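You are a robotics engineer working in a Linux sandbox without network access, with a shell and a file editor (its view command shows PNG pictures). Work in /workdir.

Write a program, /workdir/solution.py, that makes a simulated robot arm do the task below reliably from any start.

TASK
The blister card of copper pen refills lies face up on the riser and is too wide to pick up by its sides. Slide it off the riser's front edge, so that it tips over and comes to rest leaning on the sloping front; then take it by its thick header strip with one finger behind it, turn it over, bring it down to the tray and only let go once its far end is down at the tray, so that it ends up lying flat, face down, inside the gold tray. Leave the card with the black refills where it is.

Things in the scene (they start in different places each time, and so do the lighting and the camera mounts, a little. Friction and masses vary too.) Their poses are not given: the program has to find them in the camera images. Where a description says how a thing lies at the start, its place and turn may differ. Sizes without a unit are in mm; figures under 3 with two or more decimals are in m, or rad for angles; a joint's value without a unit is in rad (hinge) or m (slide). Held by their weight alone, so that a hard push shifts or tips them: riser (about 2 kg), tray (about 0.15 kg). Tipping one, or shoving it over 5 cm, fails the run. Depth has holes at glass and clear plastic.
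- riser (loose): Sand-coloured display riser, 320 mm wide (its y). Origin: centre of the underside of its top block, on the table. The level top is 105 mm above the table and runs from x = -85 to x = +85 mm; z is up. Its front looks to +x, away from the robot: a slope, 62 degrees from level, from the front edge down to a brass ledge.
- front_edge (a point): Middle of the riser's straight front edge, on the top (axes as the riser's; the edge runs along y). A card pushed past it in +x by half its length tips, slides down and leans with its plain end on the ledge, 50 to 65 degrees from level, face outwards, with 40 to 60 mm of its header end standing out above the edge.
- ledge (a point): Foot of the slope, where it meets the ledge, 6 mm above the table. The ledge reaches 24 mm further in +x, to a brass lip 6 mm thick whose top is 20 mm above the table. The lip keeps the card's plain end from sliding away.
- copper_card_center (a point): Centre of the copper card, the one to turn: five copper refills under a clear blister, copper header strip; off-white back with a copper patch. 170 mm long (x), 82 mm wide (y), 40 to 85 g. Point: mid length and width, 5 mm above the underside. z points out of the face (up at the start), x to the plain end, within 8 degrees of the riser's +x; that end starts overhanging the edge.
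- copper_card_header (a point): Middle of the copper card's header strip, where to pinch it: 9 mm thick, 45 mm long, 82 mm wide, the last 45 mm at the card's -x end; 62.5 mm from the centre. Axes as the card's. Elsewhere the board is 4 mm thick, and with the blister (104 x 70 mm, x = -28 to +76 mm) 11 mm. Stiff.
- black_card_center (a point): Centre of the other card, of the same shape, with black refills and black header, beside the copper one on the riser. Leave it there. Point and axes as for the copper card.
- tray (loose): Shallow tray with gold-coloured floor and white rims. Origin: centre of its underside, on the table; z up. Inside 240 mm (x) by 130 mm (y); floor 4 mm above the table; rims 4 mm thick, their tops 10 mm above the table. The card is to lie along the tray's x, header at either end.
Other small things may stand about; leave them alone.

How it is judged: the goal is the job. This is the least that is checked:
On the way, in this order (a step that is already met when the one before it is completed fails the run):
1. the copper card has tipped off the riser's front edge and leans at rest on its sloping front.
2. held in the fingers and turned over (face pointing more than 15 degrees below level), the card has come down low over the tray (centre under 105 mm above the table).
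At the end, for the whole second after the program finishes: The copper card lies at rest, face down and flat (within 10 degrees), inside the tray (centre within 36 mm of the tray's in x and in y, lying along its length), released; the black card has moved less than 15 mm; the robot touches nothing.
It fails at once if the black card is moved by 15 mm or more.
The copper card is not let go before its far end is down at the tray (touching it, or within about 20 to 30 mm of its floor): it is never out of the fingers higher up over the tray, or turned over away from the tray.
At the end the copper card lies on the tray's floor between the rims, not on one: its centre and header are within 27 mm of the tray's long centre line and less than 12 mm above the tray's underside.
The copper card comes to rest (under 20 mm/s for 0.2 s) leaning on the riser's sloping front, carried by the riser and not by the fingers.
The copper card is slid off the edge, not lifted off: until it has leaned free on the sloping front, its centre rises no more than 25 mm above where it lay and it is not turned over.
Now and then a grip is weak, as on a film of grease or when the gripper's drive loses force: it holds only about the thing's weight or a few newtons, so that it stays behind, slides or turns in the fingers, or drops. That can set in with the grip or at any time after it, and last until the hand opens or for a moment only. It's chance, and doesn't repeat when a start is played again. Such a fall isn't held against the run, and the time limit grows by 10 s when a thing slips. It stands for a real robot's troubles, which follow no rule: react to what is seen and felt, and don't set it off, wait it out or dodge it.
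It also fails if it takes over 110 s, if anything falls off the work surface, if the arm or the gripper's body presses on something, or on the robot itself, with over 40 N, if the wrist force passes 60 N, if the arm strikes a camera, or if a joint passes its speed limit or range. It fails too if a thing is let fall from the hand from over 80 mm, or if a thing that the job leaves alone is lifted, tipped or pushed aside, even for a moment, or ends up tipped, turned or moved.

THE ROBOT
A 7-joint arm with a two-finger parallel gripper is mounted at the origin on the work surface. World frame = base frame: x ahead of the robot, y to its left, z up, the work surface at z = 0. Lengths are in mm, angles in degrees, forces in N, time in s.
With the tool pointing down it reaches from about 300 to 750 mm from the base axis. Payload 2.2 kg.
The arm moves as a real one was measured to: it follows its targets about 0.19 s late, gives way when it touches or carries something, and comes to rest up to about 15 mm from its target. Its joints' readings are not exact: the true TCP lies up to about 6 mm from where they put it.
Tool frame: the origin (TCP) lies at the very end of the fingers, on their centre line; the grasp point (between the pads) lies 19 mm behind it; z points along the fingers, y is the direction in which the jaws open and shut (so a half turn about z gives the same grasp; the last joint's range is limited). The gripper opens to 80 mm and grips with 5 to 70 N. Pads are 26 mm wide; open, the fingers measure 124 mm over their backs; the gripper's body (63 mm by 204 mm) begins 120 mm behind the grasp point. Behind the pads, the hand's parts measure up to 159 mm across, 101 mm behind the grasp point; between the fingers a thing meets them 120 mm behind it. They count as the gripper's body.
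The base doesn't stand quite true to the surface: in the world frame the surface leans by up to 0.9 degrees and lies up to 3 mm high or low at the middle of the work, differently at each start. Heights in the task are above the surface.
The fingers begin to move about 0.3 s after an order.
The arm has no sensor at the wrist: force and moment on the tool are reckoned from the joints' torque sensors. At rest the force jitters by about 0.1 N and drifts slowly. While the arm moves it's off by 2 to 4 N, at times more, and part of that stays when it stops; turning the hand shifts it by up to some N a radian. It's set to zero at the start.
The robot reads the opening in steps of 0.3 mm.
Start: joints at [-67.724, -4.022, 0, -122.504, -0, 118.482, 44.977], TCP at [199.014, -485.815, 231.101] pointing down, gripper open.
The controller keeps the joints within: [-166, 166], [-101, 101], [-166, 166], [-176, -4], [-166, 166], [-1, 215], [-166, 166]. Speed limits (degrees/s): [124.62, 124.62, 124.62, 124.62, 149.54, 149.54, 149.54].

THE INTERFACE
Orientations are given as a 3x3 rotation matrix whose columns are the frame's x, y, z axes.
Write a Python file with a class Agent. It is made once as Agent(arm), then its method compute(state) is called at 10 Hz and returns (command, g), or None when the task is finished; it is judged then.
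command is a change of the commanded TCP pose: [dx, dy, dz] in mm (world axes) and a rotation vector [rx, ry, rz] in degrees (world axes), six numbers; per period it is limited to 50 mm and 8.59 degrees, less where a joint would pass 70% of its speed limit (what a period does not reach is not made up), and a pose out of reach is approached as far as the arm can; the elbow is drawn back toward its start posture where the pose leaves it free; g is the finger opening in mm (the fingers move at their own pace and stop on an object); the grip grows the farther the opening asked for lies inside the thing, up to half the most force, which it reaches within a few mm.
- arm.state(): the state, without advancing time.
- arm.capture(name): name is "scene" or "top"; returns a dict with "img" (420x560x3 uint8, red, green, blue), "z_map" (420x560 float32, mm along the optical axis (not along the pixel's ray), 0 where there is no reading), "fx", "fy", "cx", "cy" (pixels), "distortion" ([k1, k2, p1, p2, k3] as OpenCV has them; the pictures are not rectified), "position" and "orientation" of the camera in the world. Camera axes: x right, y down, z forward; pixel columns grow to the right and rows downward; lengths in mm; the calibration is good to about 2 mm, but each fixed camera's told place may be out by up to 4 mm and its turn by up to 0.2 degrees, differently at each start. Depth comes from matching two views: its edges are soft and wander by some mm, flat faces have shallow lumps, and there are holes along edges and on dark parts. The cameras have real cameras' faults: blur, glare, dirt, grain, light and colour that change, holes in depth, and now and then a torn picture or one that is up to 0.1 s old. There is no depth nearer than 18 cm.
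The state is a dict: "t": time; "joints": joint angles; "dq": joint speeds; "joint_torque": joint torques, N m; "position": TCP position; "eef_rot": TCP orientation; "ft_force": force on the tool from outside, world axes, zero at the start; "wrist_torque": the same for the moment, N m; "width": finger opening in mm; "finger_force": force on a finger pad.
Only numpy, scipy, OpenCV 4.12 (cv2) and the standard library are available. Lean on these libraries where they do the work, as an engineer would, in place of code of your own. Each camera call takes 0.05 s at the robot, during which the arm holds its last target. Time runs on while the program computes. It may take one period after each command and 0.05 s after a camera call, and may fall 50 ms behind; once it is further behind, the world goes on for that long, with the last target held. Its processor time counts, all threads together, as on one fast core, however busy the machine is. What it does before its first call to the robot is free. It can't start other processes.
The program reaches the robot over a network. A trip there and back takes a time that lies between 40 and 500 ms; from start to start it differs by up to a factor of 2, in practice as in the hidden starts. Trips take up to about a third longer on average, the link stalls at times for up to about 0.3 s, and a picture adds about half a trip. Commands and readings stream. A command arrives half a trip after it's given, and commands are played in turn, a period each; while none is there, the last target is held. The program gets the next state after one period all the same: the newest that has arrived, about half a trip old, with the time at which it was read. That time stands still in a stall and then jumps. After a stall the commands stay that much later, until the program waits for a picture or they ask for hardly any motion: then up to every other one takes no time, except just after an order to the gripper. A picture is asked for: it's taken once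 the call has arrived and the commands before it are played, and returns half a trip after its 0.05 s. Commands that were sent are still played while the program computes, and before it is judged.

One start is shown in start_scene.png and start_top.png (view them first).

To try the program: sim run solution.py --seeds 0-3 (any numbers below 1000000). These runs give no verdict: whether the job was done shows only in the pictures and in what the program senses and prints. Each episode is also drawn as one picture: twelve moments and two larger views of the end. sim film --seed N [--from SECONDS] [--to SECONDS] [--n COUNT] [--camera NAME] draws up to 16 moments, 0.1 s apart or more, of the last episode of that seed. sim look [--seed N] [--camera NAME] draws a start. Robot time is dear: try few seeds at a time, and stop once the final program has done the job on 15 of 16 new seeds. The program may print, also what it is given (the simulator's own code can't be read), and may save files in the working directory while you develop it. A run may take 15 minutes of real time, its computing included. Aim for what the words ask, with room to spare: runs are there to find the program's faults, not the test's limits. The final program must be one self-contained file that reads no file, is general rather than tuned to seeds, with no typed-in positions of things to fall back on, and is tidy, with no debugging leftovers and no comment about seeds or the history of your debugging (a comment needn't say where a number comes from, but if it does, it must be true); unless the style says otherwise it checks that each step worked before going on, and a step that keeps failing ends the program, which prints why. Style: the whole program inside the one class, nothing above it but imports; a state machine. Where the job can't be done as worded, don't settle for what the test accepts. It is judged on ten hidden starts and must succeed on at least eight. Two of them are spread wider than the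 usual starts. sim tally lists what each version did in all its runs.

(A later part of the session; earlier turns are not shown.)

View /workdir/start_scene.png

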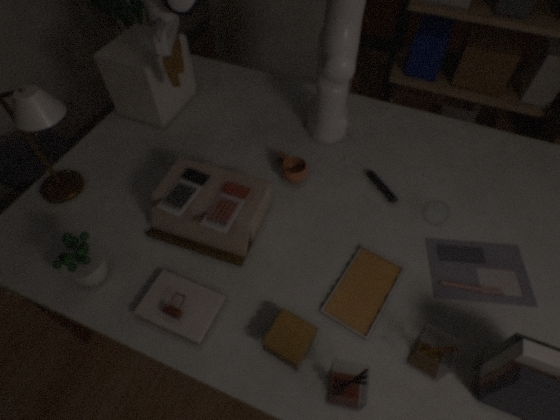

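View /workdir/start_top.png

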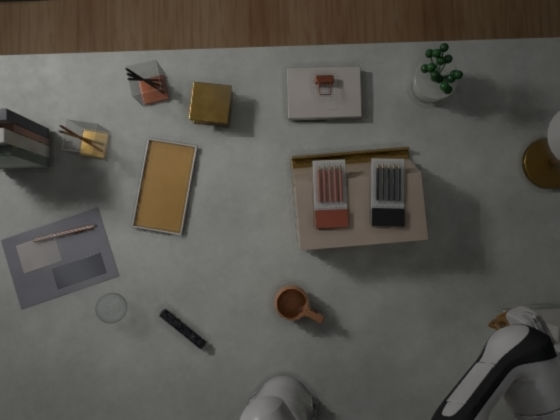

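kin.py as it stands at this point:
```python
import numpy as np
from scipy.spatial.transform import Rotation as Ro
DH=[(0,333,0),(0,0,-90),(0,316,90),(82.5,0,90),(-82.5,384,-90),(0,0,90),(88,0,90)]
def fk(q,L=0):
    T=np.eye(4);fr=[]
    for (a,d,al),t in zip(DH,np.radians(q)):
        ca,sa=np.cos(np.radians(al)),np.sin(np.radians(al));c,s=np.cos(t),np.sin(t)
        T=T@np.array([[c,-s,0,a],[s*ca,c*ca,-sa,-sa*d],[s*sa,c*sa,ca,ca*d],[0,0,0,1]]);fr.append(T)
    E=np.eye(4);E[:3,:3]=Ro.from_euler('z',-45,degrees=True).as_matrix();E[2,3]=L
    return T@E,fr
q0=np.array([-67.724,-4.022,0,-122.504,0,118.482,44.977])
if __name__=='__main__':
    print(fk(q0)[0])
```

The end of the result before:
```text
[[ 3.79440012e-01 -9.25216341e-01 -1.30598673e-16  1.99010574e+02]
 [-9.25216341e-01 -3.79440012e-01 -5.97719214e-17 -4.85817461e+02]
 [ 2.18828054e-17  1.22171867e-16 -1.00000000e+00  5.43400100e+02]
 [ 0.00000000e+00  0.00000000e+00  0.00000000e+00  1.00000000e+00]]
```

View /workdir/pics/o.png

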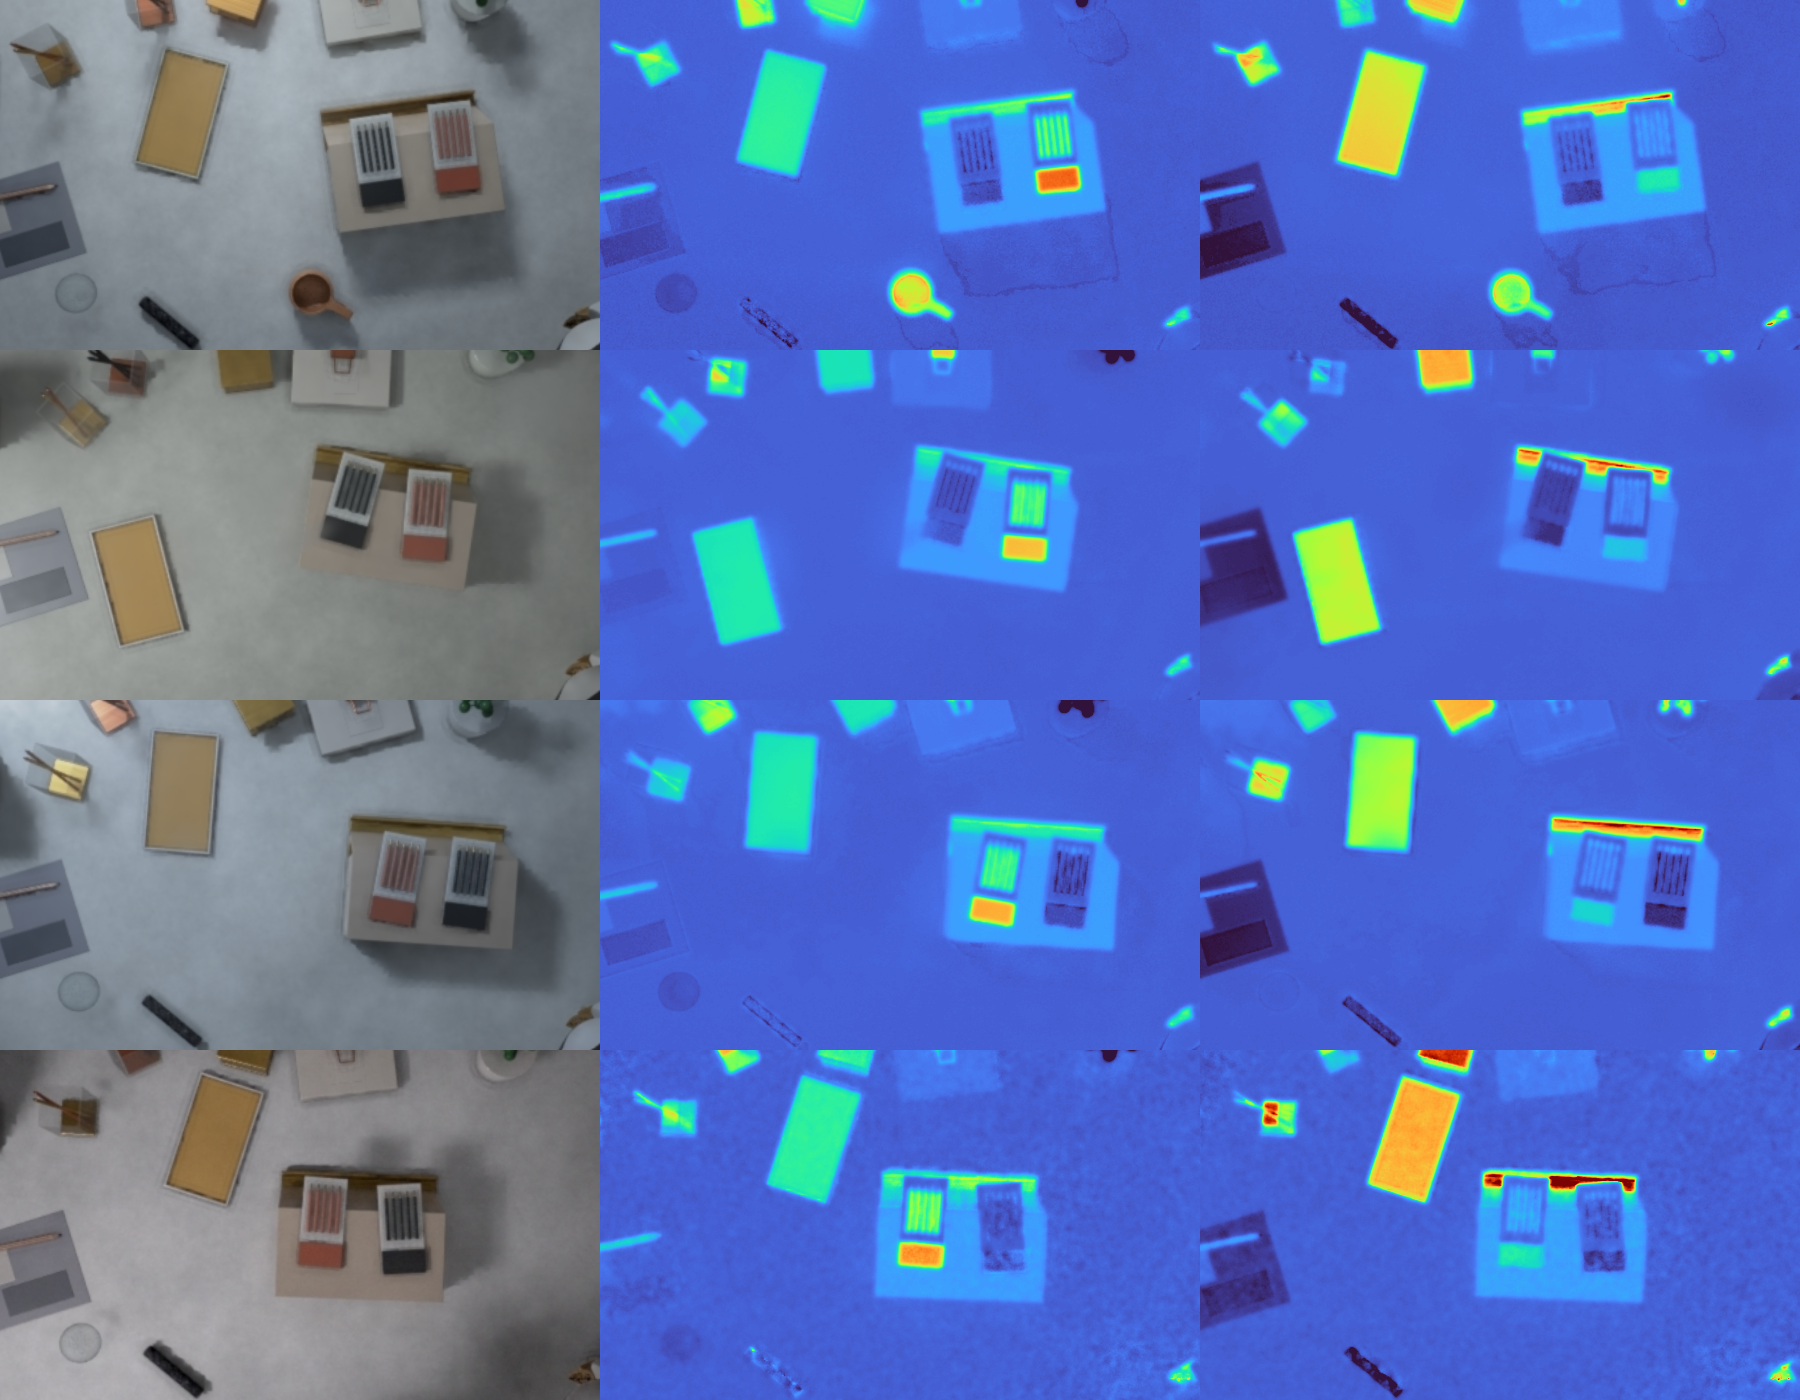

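```bash
cd /workdir; cat > ik.py <<'E'
from kin import *
LO=np.array([-166,-101,-166,-176,-166,-1,-166]);HI=np.array([166,101,166,-4,166,215,166])
def step(q,p,R):
    for i in range(4):
        T,fr=fk(q,312.3)
        e=np.r_[(p-T[:3,3])/1000,Ro.from_matrix(R@T[:3,:3].T).as_rotvec()]
        J=np.array([np.r_[np.cross(f[:3,2],T[:3,3]-f[:3,3])/1000,f[:3,2]] for f in fr]).T
        Ji=np.linalg.pinv(J)
        d=np.zeros(7); d[2]=np.radians(q0-q)[2]
        if MODE: d=np.radians(q0-q)
        q=q+np.degrees(Ji@e+(np.eye(7)-Ji@J)@d*(0.1 if i<2 else 0))
    return q
def tool(yaw,el,roll):
    # z along heading at elevation el; roll 0: y = face normal (up/out)
    a=np.radians(el)
    z=np.array([np.cos(a),0,-np.sin(a)]);y=np.array([np.sin(a),0,np.cos(a)])
    R=np.c_[np.cross(y,z),y,z]
    return Ro.from_euler('z',yaw,degrees=True).as_matrix()@R@Ro.from_euler('z',roll,degrees=True).as_matrix()
def path(q,ws):
    out=[]
    for a,b in zip(ws,ws[1:]):
        for s in np.linspace(0,1,25):
            w=np.array(a)*(1-s)+np.array(b)*s
            q=step(q,w[:3],tool(*w[3:]))
        out.append(q)
    return out
np.set_printoptions(precision=0,suppress=True,linewidth=200)
if __name__=='__main__':
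  for MODE in (0,1):
   for tx,ty,yaw in ((400,350,20),(400,350,-20),(420,200,20),(420,200,-20),(620,200,-20),(620,200,20),(620,350,-20)):
    for el in (30,45):
        h=np.array([np.cos(np.radians(yaw)),np.sin(np.radians(yaw))]);g=np.array([tx,ty])+h*(85-140*np.cos(np.radians(el)))
        ws=[(199,-486,231,0,90,-22.3),(450,-200,200,0,90,-90),(450,-200,200,0,90,0),(520,-200,120,0,54,0),(520,-200,320,0,54,0),(*g,300,yaw,70,-180),(*g,4+140*np.sin(np.radians(el)),yaw,el,-180)]
        o=path(q0,ws);T,fr=fk(o[-1])
        print(MODE,tx,ty,yaw,el,o[0],o[2],o[-1],fr[5][:3,3],fr[6][:3,3])
  print(tool(0,90,-22.3))
E
python3 ik.py
```

```text
0 400 350 20 30 [ -32.   -8.    8. -131.    1.  124.  200.] [ -14.   -0.   -4. -145.   87.  170.  213.] [ -32.  -87.  107. -168.  -21.  225.  249.] [156. 176. 261.] [112. 245. 230.]
0 400 350 20 45 [ -32.   -8.    8. -131.    1.  124.  200.] [ -14.   -0.   -4. -145.   87.  170.  213.] [  27.   -4.   17. -151. -122.  161.  276.] [244. 234. 372.] [179. 270. 324.]
0 400 350 -20 30 [ -32.   -8.    8. -131.    1.  124.  200.] [ -14.   -0.   -4. -145.   87.  170.  213.] [  67.   19.    5. -135.  -75.  115.  286.] [133. 402. 297.] [112. 455. 230.]
0 400 350 -20 45 [ -32.   -8.    8. -131.    1.  124.  200.] [ -14.   -0.   -4. -145.   87.  170.  213.] [  57.    7.    4. -138.  -67.  130.  268.] [197. 355. 366.] [179. 430. 324.]
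0 420 200 20 30 [ -32.   -8.    8. -131.    1.  124.  200.] [ -14.   -0.   -4. -145.   87.  170.  213.] [  15.   44.   17. -173.   12.  277.  130.] [ 88.  87. 154.] [132.  95. 230.]
0 420 200 20 45 [ -32.   -8.    8. -131.    1.  124.  200.] [ -14.   -0.   -4. -145.   87.  170.  213.] [   1.    2.   34. -179.   16.  226.  133.] [140. 101. 262.] [199. 120. 324.]
0 420 200 -20 30 [ -32.   -8.    8. -131.    1.  124.  200.] [ -14.   -0.   -4. -145.   87.  170.  213.] [  43.    5.   15. -157.  -91.  121.  294.] [160. 261. 301.] [132. 305. 230.]
0 420 200 -20 45 [ -32.   -8.    8. -131.    1.  124.  200.] [ -14.   -0.   -4. -145.   87.  170.  213.] [  31.   -8.   12. -158.  -82.  142.  270.] [219. 207. 368.] [199. 280. 324.]
0 620 200 -20 30 [ -32.   -8.    8. -131.    1.  124.  200.] [ -14.   -0.   -4. -145.   87.  170.  213.] [  34.   20.    2. -133. -107.  131.  285.] [352. 250. 296.] [332. 305. 230.]
0 620 200 -20 45 [ -32.   -8.    8. -131.    1.  124.  200.] [ -14.   -0.   -4. -145.   87.  170.  213.] [  27.   14.   -1. -129.  -87.  150.  258.] [406. 199. 358.] [399. 280. 324.]
0 620 200 20 30 [ -32.   -8.    8. -131.    1.  124.  200.] [ -14.   -0.   -4. -145.   87.  170.  213.] [  35.   14.  -17. -142.  174.  144.  -37.] [369. 121. 306.] [332.  95. 230.]
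0 620 200 20 45 [ -32.   -8.    8. -131.    1.  124.  200.] [ -14.   -0.   -4. -145.   87.  170.  213.] [ -25.   25.   49. -145.   27.  212.   99.] [334. 151. 273.] [399. 120. 324.]
0 620 350 -20 30 [ -32.   -8.    8. -131.    1.  124.  200.] [ -14.   -0.   -4. -145.   87.  170.  213.] [  51.   32.   -3. -114.  -88.  127.  274.] [344. 390. 288.] [332. 455. 230.]
0 620 350 -20 45 [ -32.   -8.    8. -131.    1.  124.  200.] [ -14.   -0.   -4. -145.   87.  170.  213.] [  44.   26.   -4. -113.  -69.  140.  251.] [398. 347. 352.] [399. 430. 324.]
1 400 350 20 30 [ -62.  -10.   37. -131.    7.  123.  196.] [ -53.   -0.   35. -145.   87.  169.  213.] [ -59.  -47.  135. -166.   34.  230.  180.] [104. 176. 176.] [112. 245. 230.]
1 400 350 20 45 [ -62.  -10.   37. -131.    7.  123.  196.] [ -53.   -0.   35. -145.   87.  169.  213.] [ -53.  -20.  117. -164.   33.  208.  151.] [131. 227. 264.] [179. 270. 324.]
1 400 350 -20 30 [ -62.  -10.   37. -131.    7.  123.  196.] [ -53.   -0.   35. -145.   87.  169.  213.] [ -23.  -90.  109. -138.   47.  141.  206.] [ 70. 382. 205.] [112. 455. 230.]
1 400 350 -20 45 [ -62.  -10.   37. -131.    7.  123.  196.] [ -53.   -0.   35. -145.   87.  169.  213.] [ -31.  -75.  100. -140.   51.  142.  188.] [120. 377. 287.] [179. 430. 324.]
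1 420 200 20 30 [ -62.  -10.   37. -131.    7.  123.  196.] [ -53.   -0.   35. -145.   87.  169.  213.] [ -31.  -54.  104. -172.  188.  145.   21.] [121. 177. 261.] [132.  95. 230.]
1 420 200 20 45 [ -62.  -10.   37. -131.    7.  123.  196.] [ -53.   -0.   35. -145.   87.  169.  213.] [ -32.  -48.   86. -165.  140.  156.   46.] [168. 202. 323.] [199. 120. 324.]
1 420 200 -20 30 [ -62.  -10.   37. -131.    7.  123.  196.] [ -53.   -0.   35. -145.   87.  169.  213.] [ -22.  -79.  119. -160.   60.  162.  196.] [ 85. 240. 193.] [132. 305. 230.]
1 420 200 -20 45 [ -62.  -10.   37. -131.    7.  123.  196.] [ -53.   -0.   35. -145.   87.  169.  213.] [ -31.  -61.  101. -161.   60.  163.  172.] [135. 248. 274.] [199. 280. 324.]
1 620 200 -20 30 [ -62.  -10.   37. -131.    7.  123.  196.] [ -53.   -0.   35. -145.   87.  169.  213.] [ -67.  -79.  118. -132.   79.  179.  157.] [282. 288. 159.] [332. 305. 230.]
1 620 200 -20 45 [ -62.  -10.   37. -131.    7.  123.  196.] [ -53.   -0.   35. -145.   87.  169.  213.] [ -73.  -64.  109. -131.   72.  166.  146.] [336. 286. 263.] [399. 280. 324.]
1 620 200 20 30 [ -62.  -10.   37. -131.    7.  123.  196.] [ -53.   -0.   35. -145.   87.  169.  213.] [   9.   14.    8. -142.  176.  145.  -45.] [373. 110. 306.] [332.  95. 230.]
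1 620 200 20 45 [ -62.  -10.   37. -131.    7.  123.  196.] [ -53.   -0.   35. -145.   87.  169.  213.] [ -18.   22.   40. -146.   20.  211.  108.] [334. 139. 268.] [399. 120. 324.]
1 620 350 -20 30 [ -62.  -10.   37. -131.    7.  123.  196.] [ -53.   -0.   35. -145.   87.  169.  213.] [ -60.  -95.  106. -117.   57.  154.  187.] [283. 398. 184.] [332. 455. 230.]
1 620 350 -20 45 [ -62.  -10.   37. -131.    7.  123.  196.] [ -53.   -0.   35. -145.   87.  169.  213.] [ -69.  -79.  103. -114.   59.  147.  171.] [334. 399. 273.] [399. 430. 324.]
[[-0.  1.  0.]
 [ 1.  0.  0.]
 [-0.  0. -1.]]
```

```bash
cd /workdir; cat > ex1.py <<'E'
import numpy as np, pickle
from scipy.spatial.transform import Rotation as Ro
def tool(yaw,el,roll):
    a=np.radians(el)
    z=np.array([np.cos(a),0,-np.sin(a)]);y=np.array([np.sin(a),0,np.cos(a)])
    R=np.c_[np.cross(y,z),y,z]
    return Ro.from_euler('z',yaw,degrees=True).as_matrix()@R@Ro.from_euler('z',roll,degrees=True).as_matrix()
class Agent:
    def __init__(s, arm):
        s.arm=arm; s.gen=s.run(); s.log=[]; s.g=80; s.caps=[]
    def compute(s, st):
        s.st=st
        c=next(s.gen,None)
        if c is None:
            pickle.dump((s.log,s.caps),open('/workdir/ex1.pkl','wb')); return None
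        s.log.append((st,s.p.copy(),s.R.copy()))
        return c,s.g
    def go(s,w,T,wait=15):
        w=np.array(w,float);a=s.w;n=int(T*10)
        for i in range(1,n+1):
            u=i/n;u=u*u*(3-2*u);x=a+(w-a)*u
            R=tool(*x[3:]);c=np.r_[x[:3]-s.p,Ro.from_matrix(R@s.R.T).as_rotvec(degrees=True)]
            s.p=x[:3];s.R=R
            yield c
        s.w=w
        for i in range(wait): yield np.zeros(6)
        st=s.st
        print(round(st['t'],1),w,st['joints'].round(),(st['position']-s.p).round(1),Ro.from_matrix(st['eef_rot']@s.R.T).as_rotvec(degrees=True).round(1),st['ft_force'].round(1))
    def run(s):
        np.set_printoptions(suppress=True,linewidth=200)
        s.p=s.st['position'];s.R=s.st['eef_rot'];s.w=np.r_[s.p,0,90,157.7]
        print(tool(0,90,157.7),s.R)
        yield from s.go([450,-200,260,0,90,90],3)
        s.g=30
        yield from s.go([450,-200,200,0,90,90],1.5)
        s.caps.append([s.arm.capture(n) for n in('top','scene')]+[s.st])
        yield from s.go([500,-200,200,0,90,90],2)
        yield from s.go([500,-200,200,0,90,180],2.5)
        yield from s.go([520,-200,190,0,55,180],3)
        s.caps.append([s.arm.capture(n) for n in('top','scene')]+[s.st])
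        yield from s.go([520,-200,190,15,55,180],2)
        yield from s.go([520,-200,190,-15,55,180],3)
        yield from s.go([520,-200,300,0,90,180],3)
        yield from s.go([520,200,250,0,90,180],3)
        yield from s.go([520,200,150,0,120,180],3)
        s.caps.append([s.arm.capture(n) for n in('top','scene')]+[s.st])
        yield from s.go([520,200,200,0,90,180],2)
        yield from s.go([520,200,200,0,90,360],4)
        yield from s.go([520,200,150,0,45,360],4)
        s.caps.append([s.arm.capture(n) for n in('top','scene')]+[s.st])
E
python3 -c "
from ex1 import *
for r in (157.7,-157.7,22.3,-22.3): print(r,tool(0,90,r).round(2).tolist())"
```

```text
157.7 [[0.38, -0.93, 0.0], [-0.93, -0.38, 0.0], [0.0, -0.0, -1.0]]
-157.7 [[-0.38, -0.93, 0.0], [-0.93, 0.38, 0.0], [-0.0, -0.0, -1.0]]
22.3 [[0.38, 0.93, 0.0], [0.93, -0.38, 0.0], [0.0, 0.0, -1.0]]
-22.3 [[-0.38, 0.93, 0.0], [0.93, 0.38, 0.0], [-0.0, 0.0, -1.0]]
```

```bash
cd /workdir; python3 - <<'E'
s=open('ex1.py').read()
i=s.index("        yield from s.go([520,-200,300,0,90,180],3)")
s=s[:i]+'''        yield from s.go([520,-200,300,0,90,180],3)
        yield from s.go([520,200,250,0,90,0],4)
        yield from s.go([520,200,150,0,120,0],3)
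        s.caps.append([s.arm.capture(n) for n in('top','scene')]+[s.st])
        yield from s.go([520,200,200,0,90,0],2)
        yield from s.go([520,200,150,0,45,0],4)
        s.caps.append([s.arm.capture(n) for n in('top','scene')]+[s.st])
        yield from s.go([520,200,150,20,45,0],3)
        yield from s.go([520,200,250,0,90,0],4)
        yield from s.go([520,-200,250,0,90,0],3)
        yield from s.go([520,-200,190,0,55,0],3)
'''
open('ex1.py','w').write(s)
E
sim run ex1.py --seeds 1; ls pics
```

```text
seed 1: ran (75.07 s)
  peaks (forces smoothed over 0.04 s; joint_speed as a share of its limit): {'wrist_N': 0.51, 'joint_speed': 0.7}
  printed:
    [[ 0.37945616 -0.92520972  0.        ]
     [-0.92520972 -0.37945616  0.        ]
     [ 0.         -0.         -1.        ]] [[ 0.37907661 -0.92536529 -0.00005082]
     [-0.92536528 -0.37907661  0.00012505]
     [-0.00013498 -0.00000038 -0.99999999]]
    4.4 [ 450. -200.  260.    0.   90.   90.] [ -33.  -12.    9. -127.    1.  116.   20.] [-1.4 -0.9 -3.7] [-0.7 -0.5 -0.6] [ 0.9  8.1 -0.8]
    7.4 [ 450. -200.  200.    0.   90.   90.] [ -27.   -7.    3. -131.    1.  123.   20.] [-0.4  3.5  1.5] [ 1.   0.4 -0.3] [0.  7.1 1. ]
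    11.8 [ 500. -200.  200.    0.   90.   90.] [ -24.   -1.    2. -124.    1.  123.   22.] [-2.8  5.  -2.2] [ 1.  -0.5  0.7] [3.  6.6 0.4]
    15.8 [ 500. -200.  200.    0.   90.  180.] [ -23.   -1.    1. -124.    1.  123.  112.] [-3.  5. -3.] [ 1.  -0.5  0.7] [-2.2  1.4 -0.5]
    20.3 [ 520. -200.  190.    0.   55.  180.] [  -9.  -10.  -12. -149.   47.  166.   71.] [ 2.9 -1.6 -7.6] [0.3 1.5 0.2] [-3.5 -2.4  1.1]
    24.6 [ 520. -200.  190.   15.   55.  180.] [ -12.  -10.  -14. -146.   49.  155.   51.] [-5.9  0.5 -4.6] [-0.7  0.9 -0.3] [-1.4  1.5  0.7]
    29.2 [ 520. -200.  190.  -15.   55.  180.] [ -17.  -10.   -0. -153.   31.  176.  102.] [ 3.3 -1.1 -7.5] [0.5 1.1 0.6] [-3.7  1.  -1.4]
    33.6 [ 520. -200.  300.    0.   90.  180.] [ -22.   -1.    1. -110.    1.  109.  113.] [-1.2  3.9 -4.7] [ 1.  -0.8 -0. ] [-4.1  0.4  0.3]
    39.1 [520. 200. 250.   0.  90.   0.] [  14.   -0.    7. -115.    1.  114.  -24.] [-8.2  0.7 -1.9] [ 0.8  0.9 -1.1] [-2.5 10.6 -0.4]
    43.6 [520. 200. 150.   0. 120.   0.] [ 15.  33.   2. -83.   6.  88. -29.] [ 0.6 -5.9 -3.8] [-1.6 -1.2 -0. ] [-3.3 11.1 -0.6]
    48.1 [520. 200. 200.   0.  90.   0.] [  18.    5.    2. -117.    1.  121.  -26.] [ 2.2  4.1 -3.3] [1.  1.5 0.6] [-3.  10.2  0.1]
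    53.6 [520. 200. 150.   0.  45.   0.] [  14.   -6.    6. -148. -106.  166.   77.] [-5.8 -3.2 -2.2] [-0.   1.  -0.1] [-6.5 10.5 -1.6]
    59.0 [520. 200. 150.  20.  45.   0.] [  58.   -3.  -39. -139. -164.  177.  117.] [-0.3 -1.9 -2.1] [ 0.3 -0.5 -1.2] [-7.9 12.4 -1.7]
    64.5 [520. 200. 250.   0.  90.   0.] [  33.   -3.  -11. -121.   -3.  123.  -22.] [-0.9  2.  -8.9] [ 0.1 -5.1  0.5] [-2.4  9.5 -2.7]
    69.0 [ 520. -200.  250.    0.   90.    0.] [  -8.   -3.  -13. -121.    0.  122.  -67.] [-3.8  4.6 -9.4] [-0.4 -4.2  0.6] [-3.7 11.8 -0.3]
    73.5 [ 520. -200.  190.    0.   55.    0.] [   3.  -11.  -22. -150.   65.  169. -127.] [  1.2   8.1 -10.7] [ 0.7 -3.1  1.5] [-5.5 10.1 -0.3]
seed 1 drawn, picture: /workdir/pics/film_9_1.png
1 run
all_scene.png
all_top.png
dep.png
film_9_1.png
look_1.png
o.png
```

View /workdir/pics/film_9_1.png

```bash
cd /workdir; cat > v3.py <<'E'
import pickle,cv2,numpy as np
from scipy.spatial.transform import Rotation as Ro
np.set_printoptions(precision=1,suppress=True,linewidth=200)
log,caps=pickle.load(open('ex1.pkl','rb'))
rows=[]
for k in (0,1):
    r=[]
    for c in caps:
        st=c[2];c=c[k];q=(st['position']-c['position'])@c['orientation'];u,v=int(q[0]/q[2]*c['fx']+c['cx']),int(q[1]/q[2]*c['fy']+c['cy'])
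        im=cv2.resize(c['img'][v-70:v+50,u-60:u+60,::-1],None,fx=4,fy=4,interpolation=cv2.INTER_CUBIC)
        im=np.clip(im*(1.+k),0,255).astype('uint8');cv2.circle(im,(242,282),3,(0,255,0));r.append(im)
    rows.append(np.hstack(r))
cv2.imwrite('pics/f.png',np.vstack(rows))
for st,p,R in log[:112]: print(round(st['t'],2),p,st['position']-p,st['ft_force'],st['width'])
E
python3 v3.py; sim film --seed 1 --from 20 --to 21 --n 1 --camera x
```

View /workdir/pics/f.png

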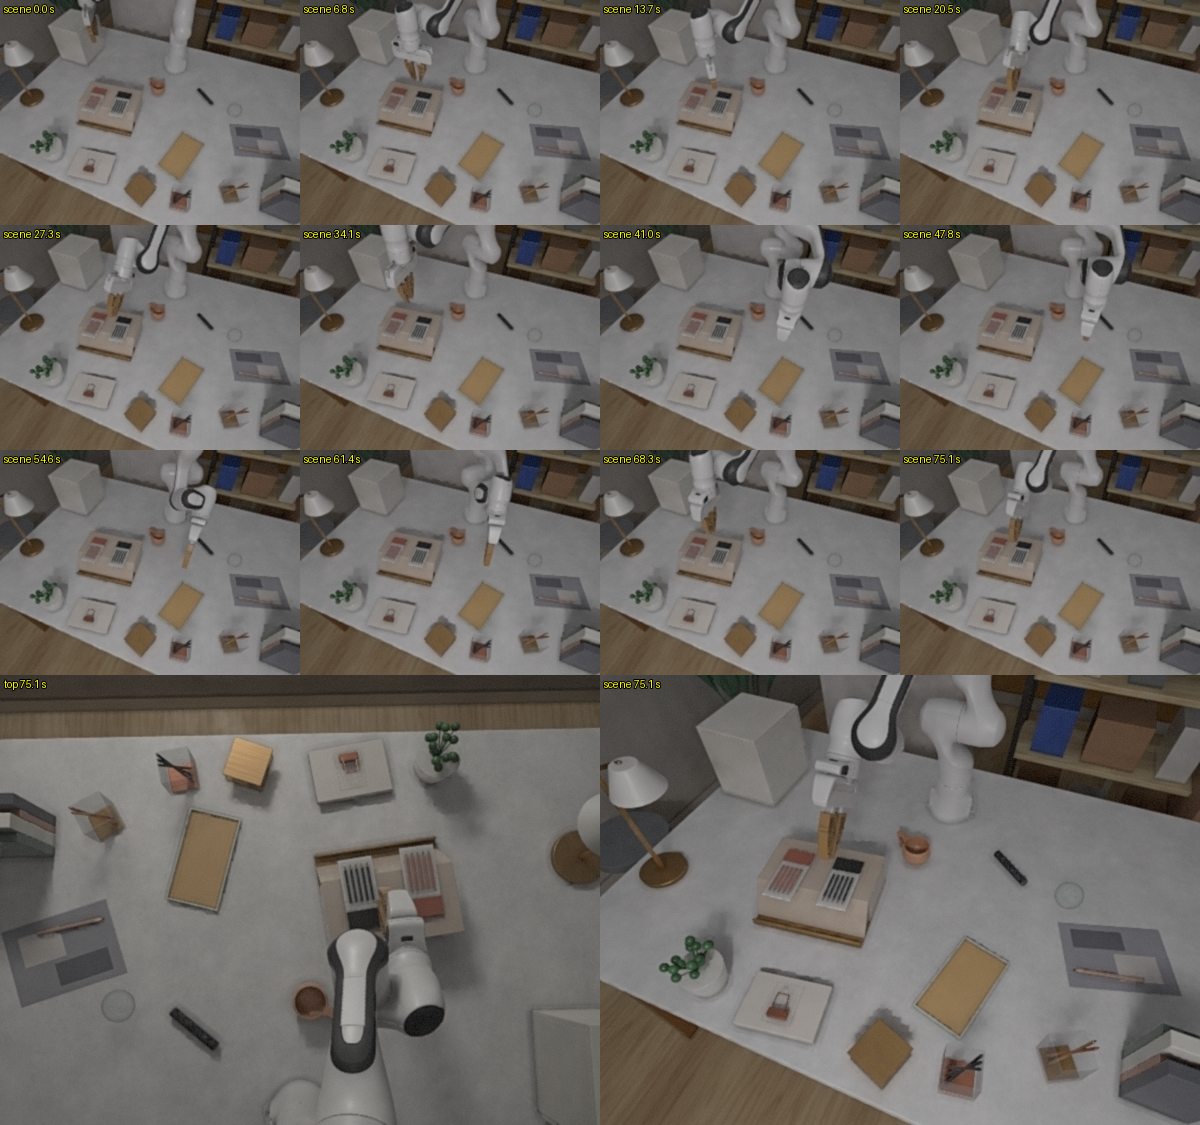

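```text
0.0 [ 199.9 -485.   231.1] [-0.8 -0.9 -0.1] [0. 0. 0.] 80.631
0.0 [ 202.3 -482.3  231.4] [-3.2 -3.6 -0.4] [0. 0. 0.] 80.631
0.08 [ 206.1 -478.   231.8] [-7.  -8.  -0.8] [-0.1  0.1 -0. ] 80.631
0.18 [ 211.3 -472.1  232.4] [-12.2 -13.9  -1.4] [0. 0. 0.] 80.631
0.28 [ 217.7 -464.8  233.2] [-18.6 -21.2  -2.1] [-0.1 -0.  -0.2] 80.631
0.36 [ 225.2 -456.2  234. ] [-26.  -29.7  -3. ] [-0.1  0.  -0.1] 80.631
0.48 [ 233.7 -446.5  235. ] [-32.5 -38.5  -4. ] [-0.5  0.4  0.3] 80.053
0.54 [ 243.1 -435.8  236.1] [-39.8 -48.2  -5.3] [-1.1 -0.5  0.3] 80.053
0.68 [ 253.3 -424.2  237.3] [-42.5 -55.4  -7.6] [ 0.5  0.  -0.1] 80.053
0.78 [ 264.1 -411.8  238.5] [-46.5 -62.7  -9.7] [-1.1  0.8 -1.2] 80.053
0.88 [ 275.5 -398.8  239.8] [-50.7 -69.4 -11.2] [-1.   1.2 -0.6] 80.053
0.98 [ 287.4 -385.3  241.2] [-53.1 -73.9 -11.7] [-0.7  2.2  0.7] 80.053
1.07 [ 299.6 -371.4  242.6] [-56.6 -79.  -12. ] [0.1 0.9 0.4] 80.053
1.16 [ 312.  -357.3  244.1] [-60.6 -84.3 -12.2] [ 1.2  0.9 -0. ] 80.053
1.27 [ 324.5 -343.   245.5] [-61.6 -86.  -12.1] [1.  1.6 0.9] 80.053
1.38 [ 337.1 -328.7  247. ] [-62.2 -86.7 -12. ] [0.8 1.3 2. ] 80.053
1.47 [ 349.5 -314.6  248.4] [-64.3 -88.8 -12.1] [1.1 1.4 0.1] 80.053
1.54 [ 361.7 -300.7  249.8] [-67.7 -92.6 -12.4] [2.8 2.2 0.8] 80.053
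1.68 [ 373.5 -287.1  251.2] [-62.3 -86.1 -11.6] [ 1.9  2.3 -0.8] 80.053
1.78 [ 384.9 -274.1  252.5] [-61.1 -84.6 -11.4] [ 1.1  2.5 -0.4] 80.053
1.88 [ 395.8 -261.8  253.7] [-59.3 -82.3 -11.1] [1.2 3.  0.3] 80.053
1.98 [ 406.  -250.2  254.9] [-58.  -80.5 -10.8] [2.3 4.4 1. ] 80.053
2.07 [ 415.4 -239.4  256. ] [-56.1 -78.1 -10.6] [ 1.9  2.8 -0.9] 80.053
2.17 [ 423.9 -229.7  257. ] [-52.  -72.3 -10.6] [ 1.2  4.  -2.2] 80.053
2.28 [ 431.4 -221.2  257.9] [-47.7 -65.8 -10.9] [ 2.   5.2 -0.5] 80.053
2.38 [ 437.8 -213.9  258.6] [-45.1 -60.7 -11.6] [ 2.4  6.  -0.8] 80.053
2.48 [ 443.  -208.   259.2] [-41.3 -53.7 -12.1] [ 1.7  6.1 -1.5] 80.053
2.58 [ 446.8 -203.6  259.6] [-36.  -45.6 -11.2] [ 2.   6.3 -1.2] 80.053
2.67 [ 449.2 -200.9  259.9] [-31.2 -38.7  -9.6] [ 2.   6.  -1.3] 80.053
2.77 [ 450. -200.  260.] [-25.6 -30.9  -7.6] [ 1.4  6.6 -1.3] 80.053
2.88 [ 450. -200.  260.] [-19.1 -21.9  -5.4] [ 1.7  7.  -0.6] 80.053
2.98 [ 450. -200.  260.] [-13.7 -15.   -4.1] [ 0.4  6.6 -0.2] 80.053
3.08 [ 450. -200.  260.] [-9.2 -9.6 -3.5] [1.1 7.  0.8] 80.053
3.18 [ 450. -200.  260.] [-5.4 -5.4 -3.4] [1.6 7.4 0.1] 80.053
3.27 [ 450. -200.  260.] [-3.4 -3.2 -3.6] [2.1 7.2 0. ] 80.053
3.38 [ 450. -200.  260.] [-2.4 -2.4 -3.8] [1.2 7.4 0.3] 80.053
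3.48 [ 450. -200.  260.] [-2.2 -2.4 -3.9] [1.3 7.2 0.5] 80.053
3.58 [ 450. -200.  260.] [-2.2 -2.6 -3.9] [1.5 7.7 0. ] 80.053
3.67 [ 450. -200.  260.] [-2.2 -2.6 -3.8] [1.6 7.5 0.1] 80.053
3.77 [ 450. -200.  260.] [-2.1 -2.4 -3.8] [ 1.4  8.1 -0.6] 80.053
3.86 [ 450. -200.  260.] [-1.9 -2.1 -3.7] [ 1.5  8.1 -0.5] 80.053
3.98 [ 450. -200.  260.] [-1.8 -1.7 -3.7] [ 1.4  8.1 -0.2] 80.053
4.04 [ 450. -200.  260.] [-1.7 -1.5 -3.7] [ 1.2  8.2 -0.4] 80.053
4.18 [ 450. -200.  260.] [-1.5 -1.2 -3.7] [ 1.4  8.1 -0.6] 80.053
4.28 [ 450. -200.  260.] [-1.5 -1.1 -3.7] [ 1.3  8.1 -0.7] 80.053
4.37 [ 450.  -200.   259.2] [-1.4 -0.9 -2.9] [ 0.9  8.1 -0.8] 80.053
4.47 [ 450.  -200.   257.1] [-1.3 -0.7 -0.8] [ 0.8  7.9 -0.9] 80.053
4.58 [ 450.  -200.   253.8] [-1.2 -0.5  2.6] [ 1.2  7.9 -1. ] 80.053
4.67 [ 450.  -200.   249.5] [-1.1 -0.3  6.9] [ 0.7  7.8 -0.9] 80.053
4.78 [ 450.  -200.   244.4] [-1.  -0.1 11.9] [ 0.7  8.1 -0.7] 80.053
4.87 [ 450.  -200.   238.9] [-1.   0.1 17.3] [ 1.1  7.7 -0.5] 80.053
4.98 [ 450. -200.  233.] [-1.   0.4 22.5] [ 0.8  7.1 -0.2] 79.18599999999999
5.08 [ 450. -200.  227.] [-1.1  0.7 27. ] [1.  7.9 0.3] 71.672
5.17 [ 450.  -200.   221.1] [-1.3  1.1 30.7] [1.6 8.2 1.4] 62.712999999999994
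5.28 [ 450.  -200.   215.6] [-1.7  1.5 33.1] [2.4 8.8 1.5] 52.598
5.38 [ 450.  -200.   210.5] [-1.8  1.9 33.8] [2.  8.4 2.1] 41.905
5.45 [ 450.  -200.   206.2] [-1.5  1.9 34.7] [1.6 7.  2.4] 35.257999999999996
5.58 [ 450.  -200.   202.9] [-1.   2.  30.6] [2.2 7.1 2.1] 30.344999999999995
5.68 [ 450.  -200.   200.8] [-0.9  2.1 25.9] [1.1 7.5 1.8] 30.056
5.78 [ 450. -200.  200.] [-0.8  2.3 21.2] [1.5 6.6 2.1] 30.056
5.87 [ 450. -200.  200.] [-0.8  2.4 16.1] [1.4 6.  1.4] 30.056
5.97 [ 450. -200.  200.] [-0.8  2.6 11.2] [0.4 7.1 1.5] 30.056
6.06 [ 450. -200.  200.] [-0.8  2.7  7.4] [1.2 6.7 1.4] 30.056
6.18 [ 450. -200.  200.] [-0.8  2.9  3.6] [0.5 6.7 0.9] 30.056
6.28 [ 450. -200.  200.] [-0.8  3.   2. ] [-0.   7.   0.9] 30.056
6.37 [ 450. -200.  200.] [-0.8  3.1  1.4] [-0.4  7.1  0.7] 30.056
6.47 [ 450. -200.  200.] [-0.7  3.1  1.3] [-0.1  7.2  0.8] 30.056
6.57 [ 450. -200.  200.] [-0.6  3.1  1.4] [-0.   7.3  0.8] 30.056
6.67 [ 450. -200.  200.] [-0.6  3.2  1.4] [-0.1  7.3  1.1] 30.056
6.78 [ 450. -200.  200.] [-0.6  3.3  1.4] [-0.   7.2  0.9] 30.056
6.88 [ 450. -200.  200.] [-0.5  3.3  1.4] [-0.   7.5  0.9] 30.056
6.98 [ 450. -200.  200.] [-0.5  3.3  1.4] [0.2 7.4 0.8] 30.056
7.08 [ 450. -200.  200.] [-0.5  3.4  1.4] [0.2 7.3 1. ] 30.056
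7.14 [ 450. -200.  200.] [-0.5  3.4  1.4] [0.1 7.2 0.9] 30.056
7.24 [ 450. -200.  200.] [-0.5  3.5  1.4] [0.1 7.2 0.8] 30.056
7.38 [ 450.4 -200.   200. ] [-0.8  3.5  1.5] [0.  7.1 1. ] 30.056
8.38 [ 451.4 -200.   200. ] [-1.7  3.7  1.5] [0.1 7.  1.2] 30.056
8.49 [ 453. -200.  200.] [-3.4  3.7  1.5] [0.2 7.  1.1] 30.056
8.55 [ 455.2 -200.   200. ] [-5.5  3.7  1.5] [0.1 7.1 1.3] 30.056
8.69 [ 457.8 -200.   200. ] [-8.1  3.7  1.5] [0.  6.9 1.2] 30.056
8.78 [ 460.8 -200.   200. ] [-11.    3.8   1.5] [0.  7.2 1.1] 30.056
8.88 [ 464.1 -200.   200. ] [-14.1   3.9   1.5] [-0.2  7.   1.5] 30.056
8.99 [ 467.6 -200.   200. ] [-17.    4.3   1.3] [-0.3  7.2  1. ] 30.056
9.09 [ 471.3 -200.   200. ] [-19.9   4.8   0.7] [0.2 6.5 0.9] 30.056
9.19 [ 475. -200.  200.] [-22.8   5.3  -0.1] [0.2 6.3 1.6] 30.056
9.27 [ 478.7 -200.   200. ] [-25.7   5.7  -0.7] [0.  6.8 0.9] 30.056
9.38 [ 482.4 -200.   200. ] [-27.    6.2  -1.1] [-0.5  7.   0.9] 30.056
9.48 [ 485.9 -200.   200. ] [-27.6   6.3  -0.9] [0.6 6.4 0.5] 30.056
9.57 [ 489.2 -200.   200. ] [-27.6   6.2  -0.8] [0.8 7.4 1.2] 30.056
9.69 [ 492.2 -200.   200. ] [-26.2   6.1  -0.7] [1.7 7.7 1.6] 30.056
9.78 [ 494.8 -200.   200. ] [-25.2   6.   -0.8] [0.1 7.1 1.8] 30.056
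9.89 [ 497. -200.  200.] [-23.    5.9  -0.9] [-0.3  7.1  0.7] 30.056
9.97 [ 498.6 -200.   200. ] [-21.7   5.9  -1.1] [-0.4  6.4 -0.2] 30.056
10.09 [ 499.6 -200.   200. ] [-18.    5.9  -1.2] [0.7 6.4 0.4] 30.056
10.15 [ 500. -200.  200.] [-16.2   5.8  -1.3] [1.2 6.3 1.1] 30.056
10.29 [ 500. -200.  200.] [-11.5   5.8  -1.5] [1.9 6.  0.2] 30.056
10.39 [ 500. -200.  200.] [-8.7  5.7 -1.7] [1.7 5.9 0.5] 30.056
10.48 [ 500. -200.  200.] [-6.6  5.6 -1.8] [2.4 6.6 1.5] 30.056
10.58 [ 500. -200.  200.] [-4.8  5.4 -2. ] [2.4 7.  0.7] 30.056
10.68 [ 500. -200.  200.] [-3.7  5.3 -2.1] [2.4 6.7 0.6] 30.056
10.79 [ 500. -200.  200.] [-3.1  5.1 -2.3] [2.7 6.5 0.8] 30.056
10.88 [ 500. -200.  200.] [-2.9  5.  -2.3] [3.1 6.6 0.8] 30.056
10.98 [ 500. -200.  200.] [-2.9  4.9 -2.3] [2.9 6.7 0.6] 30.056
11.06 [ 500. -200.  200.] [-2.8  4.9 -2.2] [3.  6.8 0.5] 30.056
11.18 [ 500. -200.  200.] [-2.8  4.9 -2.2] [3.  6.8 0.5] 30.056
11.29 [ 500. -200.  200.] [-2.8  4.9 -2.2] [3.1 6.6 0.5] 30.056
11.38 [ 500. -200.  200.] [-2.8  4.9 -2.2] [3.1 6.7 0.6] 30.056
11.49 [ 500. -200.  200.] [-2.8  5.  -2.2] [3.  6.7 0.5] 30.056
11.58 [ 500. -200.  200.] [-2.8  5.  -2.2] [3.2 6.7 0.6] 30.056
11.68 [ 500. -200.  200.] [-2.8  5.  -2.2] [3.1 6.6 0.5] 30.056
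11.78 [ 500. -200.  200.] [-2.8  5.  -2.2] [3.  6.6 0.4] 30.056
11.88 [ 500. -200.  200.] [-2.8  5.  -2.2] [3.  6.7 0.5] 30.056
refused: cameras: scene, top
```

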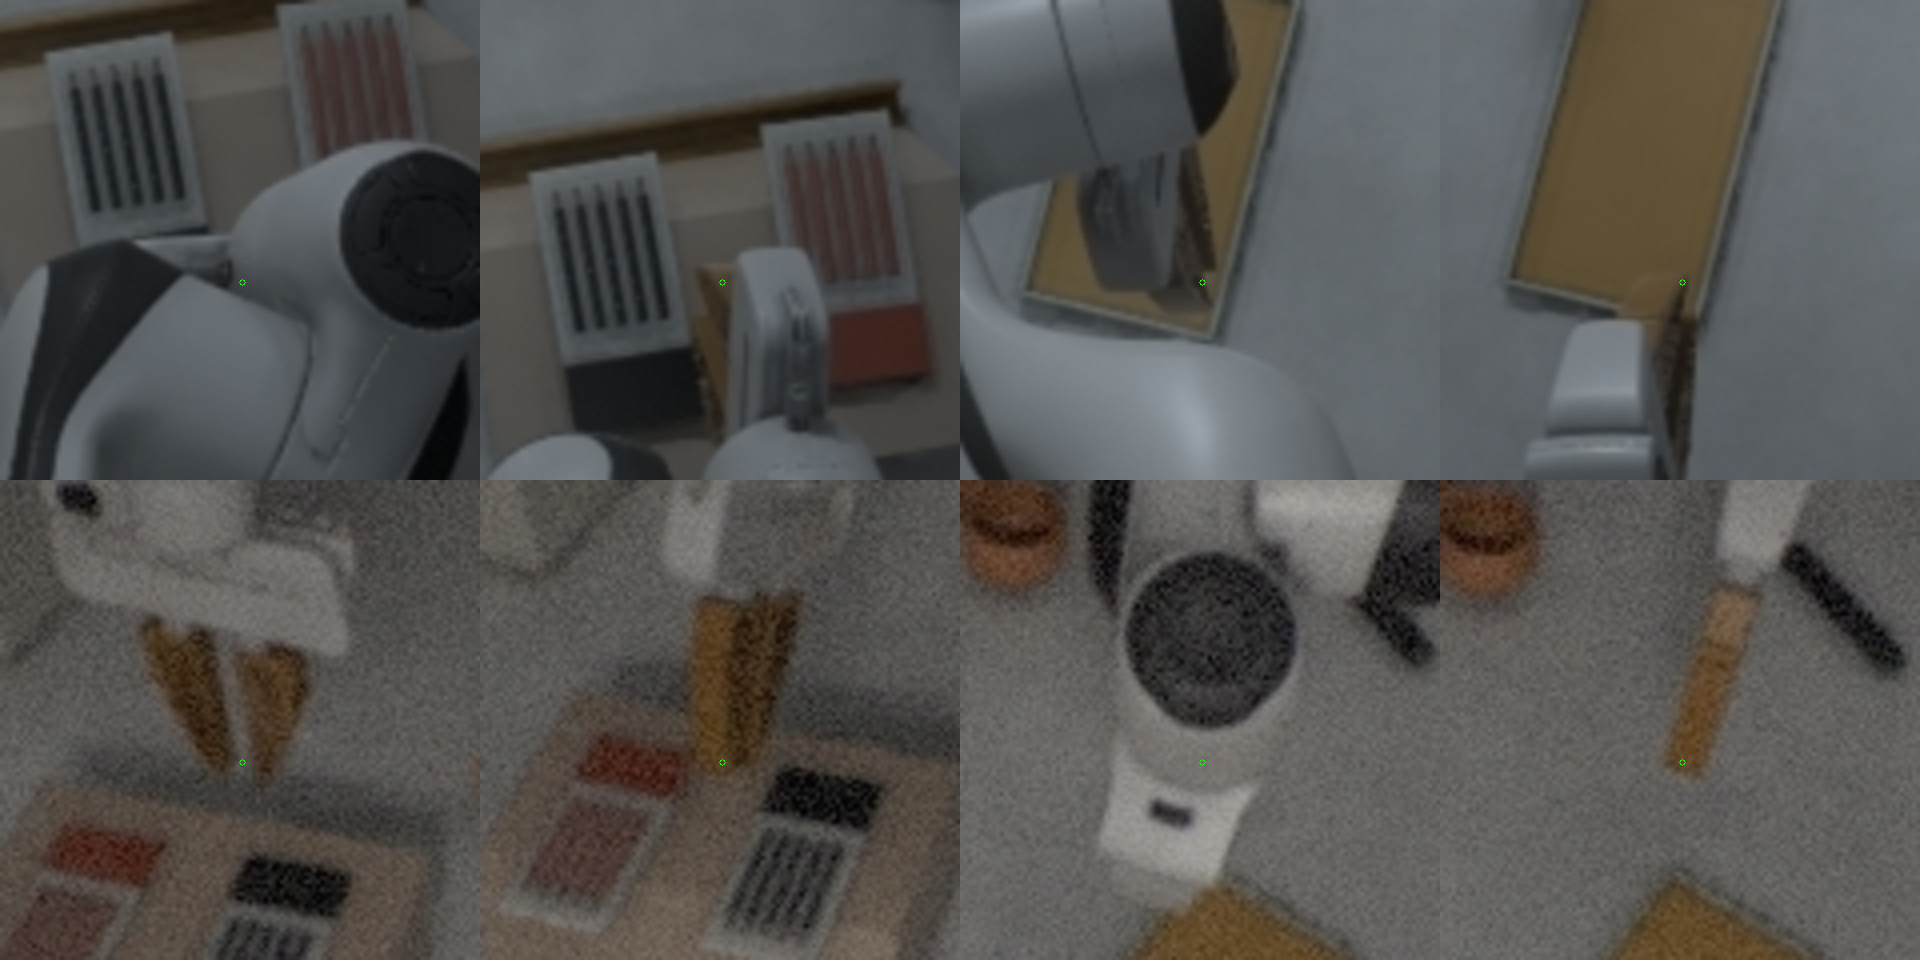

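```bash
cd /workdir; cat > fit.py <<'E'
from kin import *
import pickle
np.set_printoptions(precision=1,suppress=True,linewidth=200)
log,caps=pickle.load(open('ex1.pkl','rb'))
Q=np.array([l[0]['joints'] for l in log])
def sim(k,W):
    q=q0.copy();o=[]
    for st,p,R in log[:565]:
        for i in range(2):
            T,fr=fk(q,312.3)
            e=np.r_[(p-T[:3,3])/1000,Ro.from_matrix(R@T[:3,:3].T).as_rotvec()]
            J=np.array([np.r_[np.cross(f[:3,2],T[:3,3]-f[:3,3])/1000,f[:3,2]] for f in fr]).T
            Ji=np.linalg.pinv(J)
            q=q+np.degrees(Ji@e)+(np.eye(7)-Ji@J)@(W*(q0-q))*k*(i==0)
        o.append(q)
    return np.array(o)
for W in ([0,0,1,0,0,0,0],[0,0,1,0,1,0,0],[0,1,1,1,1,1,0]):
  for k in (0,.03,.06,.1,.15,.25):
    o=sim(k,np.array(W));e=o[:-5]-Q[5:565]
    print(W,k,np.sqrt((e**2).mean(0)),abs(e).max(0))
E
python3 fit.py
```

```text
[0, 0, 1, 0, 0, 0, 0] 0 [42.8  7.3 43.8  6.5 41.1 11.8 36.5] [130.7  23.6 125.6  21.3 132.5  33.8 128.6]
[0, 0, 1, 0, 0, 0, 0] 0.03 [ 9.9  1.6 10.4  2.1  3.3  1.9  3.8] [39.8  4.8 40.8  6.1 10.2  6.  12. ]
[0, 0, 1, 0, 0, 0, 0] 0.06 [8.3 1.6 8.7 2.1 3.3 1.9 3.6] [37.5  4.8 38.3  6.1  9.7  5.9 11.5]
[0, 0, 1, 0, 0, 0, 0] 0.1 [8.4 1.6 8.7 2.1 3.3 1.9 3.6] [37.7  4.8 38.6  6.1  9.7  5.8 11.5]
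[0, 0, 1, 0, 0, 0, 0] 0.15 [8.8 1.6 9.1 2.1 3.4 1.9 3.6] [38.3  4.8 39.1  6.1  9.8  5.8 11.6]
[0, 0, 1, 0, 0, 0, 0] 0.25 [9.3 1.6 9.5 2.1 3.4 1.9 3.7] [38.7  4.8 39.6  6.1  9.9  5.7 11.7]
[0, 0, 1, 0, 1, 0, 0] 0 [42.8  7.3 43.8  6.5 41.1 11.8 36.5] [130.7  23.6 125.6  21.3 132.5  33.8 128.6]
[0, 0, 1, 0, 1, 0, 0] 0.03 [7.6 1.7 7.9 2.1 2.9 1.9 3.6] [34.4  4.8 36.1  6.1  9.7  5.7 11.3]
[0, 0, 1, 0, 1, 0, 0] 0.06 [5.7 1.7 6.  2.2 3.2 1.9 3.7] [27.1  4.8 28.5  6.1  8.8  5.6 10. ]
[0, 0, 1, 0, 1, 0, 0] 0.1 [5.4 1.7 5.7 2.2 3.7 1.9 3.9] [22.3  4.8 23.6  6.1 12.6  5.6 10.5]
[0, 0, 1, 0, 1, 0, 0] 0.15 [5.6 1.7 5.8 2.2 4.2 1.9 4.1] [19.1  4.8 20.3  6.1 15.7  5.5 12.8]
[0, 0, 1, 0, 1, 0, 0] 0.25 [6.1 1.8 6.4 2.2 4.9 1.9 4.5] [15.8  4.8 16.9  6.1 19.3  5.6 15.6]
[0, 1, 1, 1, 1, 1, 0] 0 [42.8  7.3 43.8  6.5 41.1 11.8 36.5] [130.7  23.6 125.6  21.3 132.5  33.8 128.6]
[0, 1, 1, 1, 1, 1, 0] 0.03 [7.3 1.6 7.6 2.1 2.7 1.8 3.5] [32.8  4.8 34.4  6.1  9.4  5.8 11. ]
[0, 1, 1, 1, 1, 1, 0] 0.06 [4.6 1.6 4.9 2.1 2.6 1.8 3.2] [25.   4.8 26.4  6.1  8.4  5.7  9.7]
[0, 1, 1, 1, 1, 1, 0] 0.1 [4.2 1.6 4.3 2.1 2.8 1.8 3.2] [20.3  4.8 21.6  6.1  7.8  5.6  8.8]
[0, 1, 1, 1, 1, 1, 0] 0.15 [4.5 1.6 4.6 2.1 3.2 1.8 3.4] [17.3  4.8 18.5  6.1 10.3  5.6  8.5]
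[0, 1, 1, 1, 1, 1, 0] 0.25 [5.2 1.7 5.2 2.2 3.8 1.9 3.8] [14.4  4.8 15.4  6.1 14.   5.6 11.5]
```

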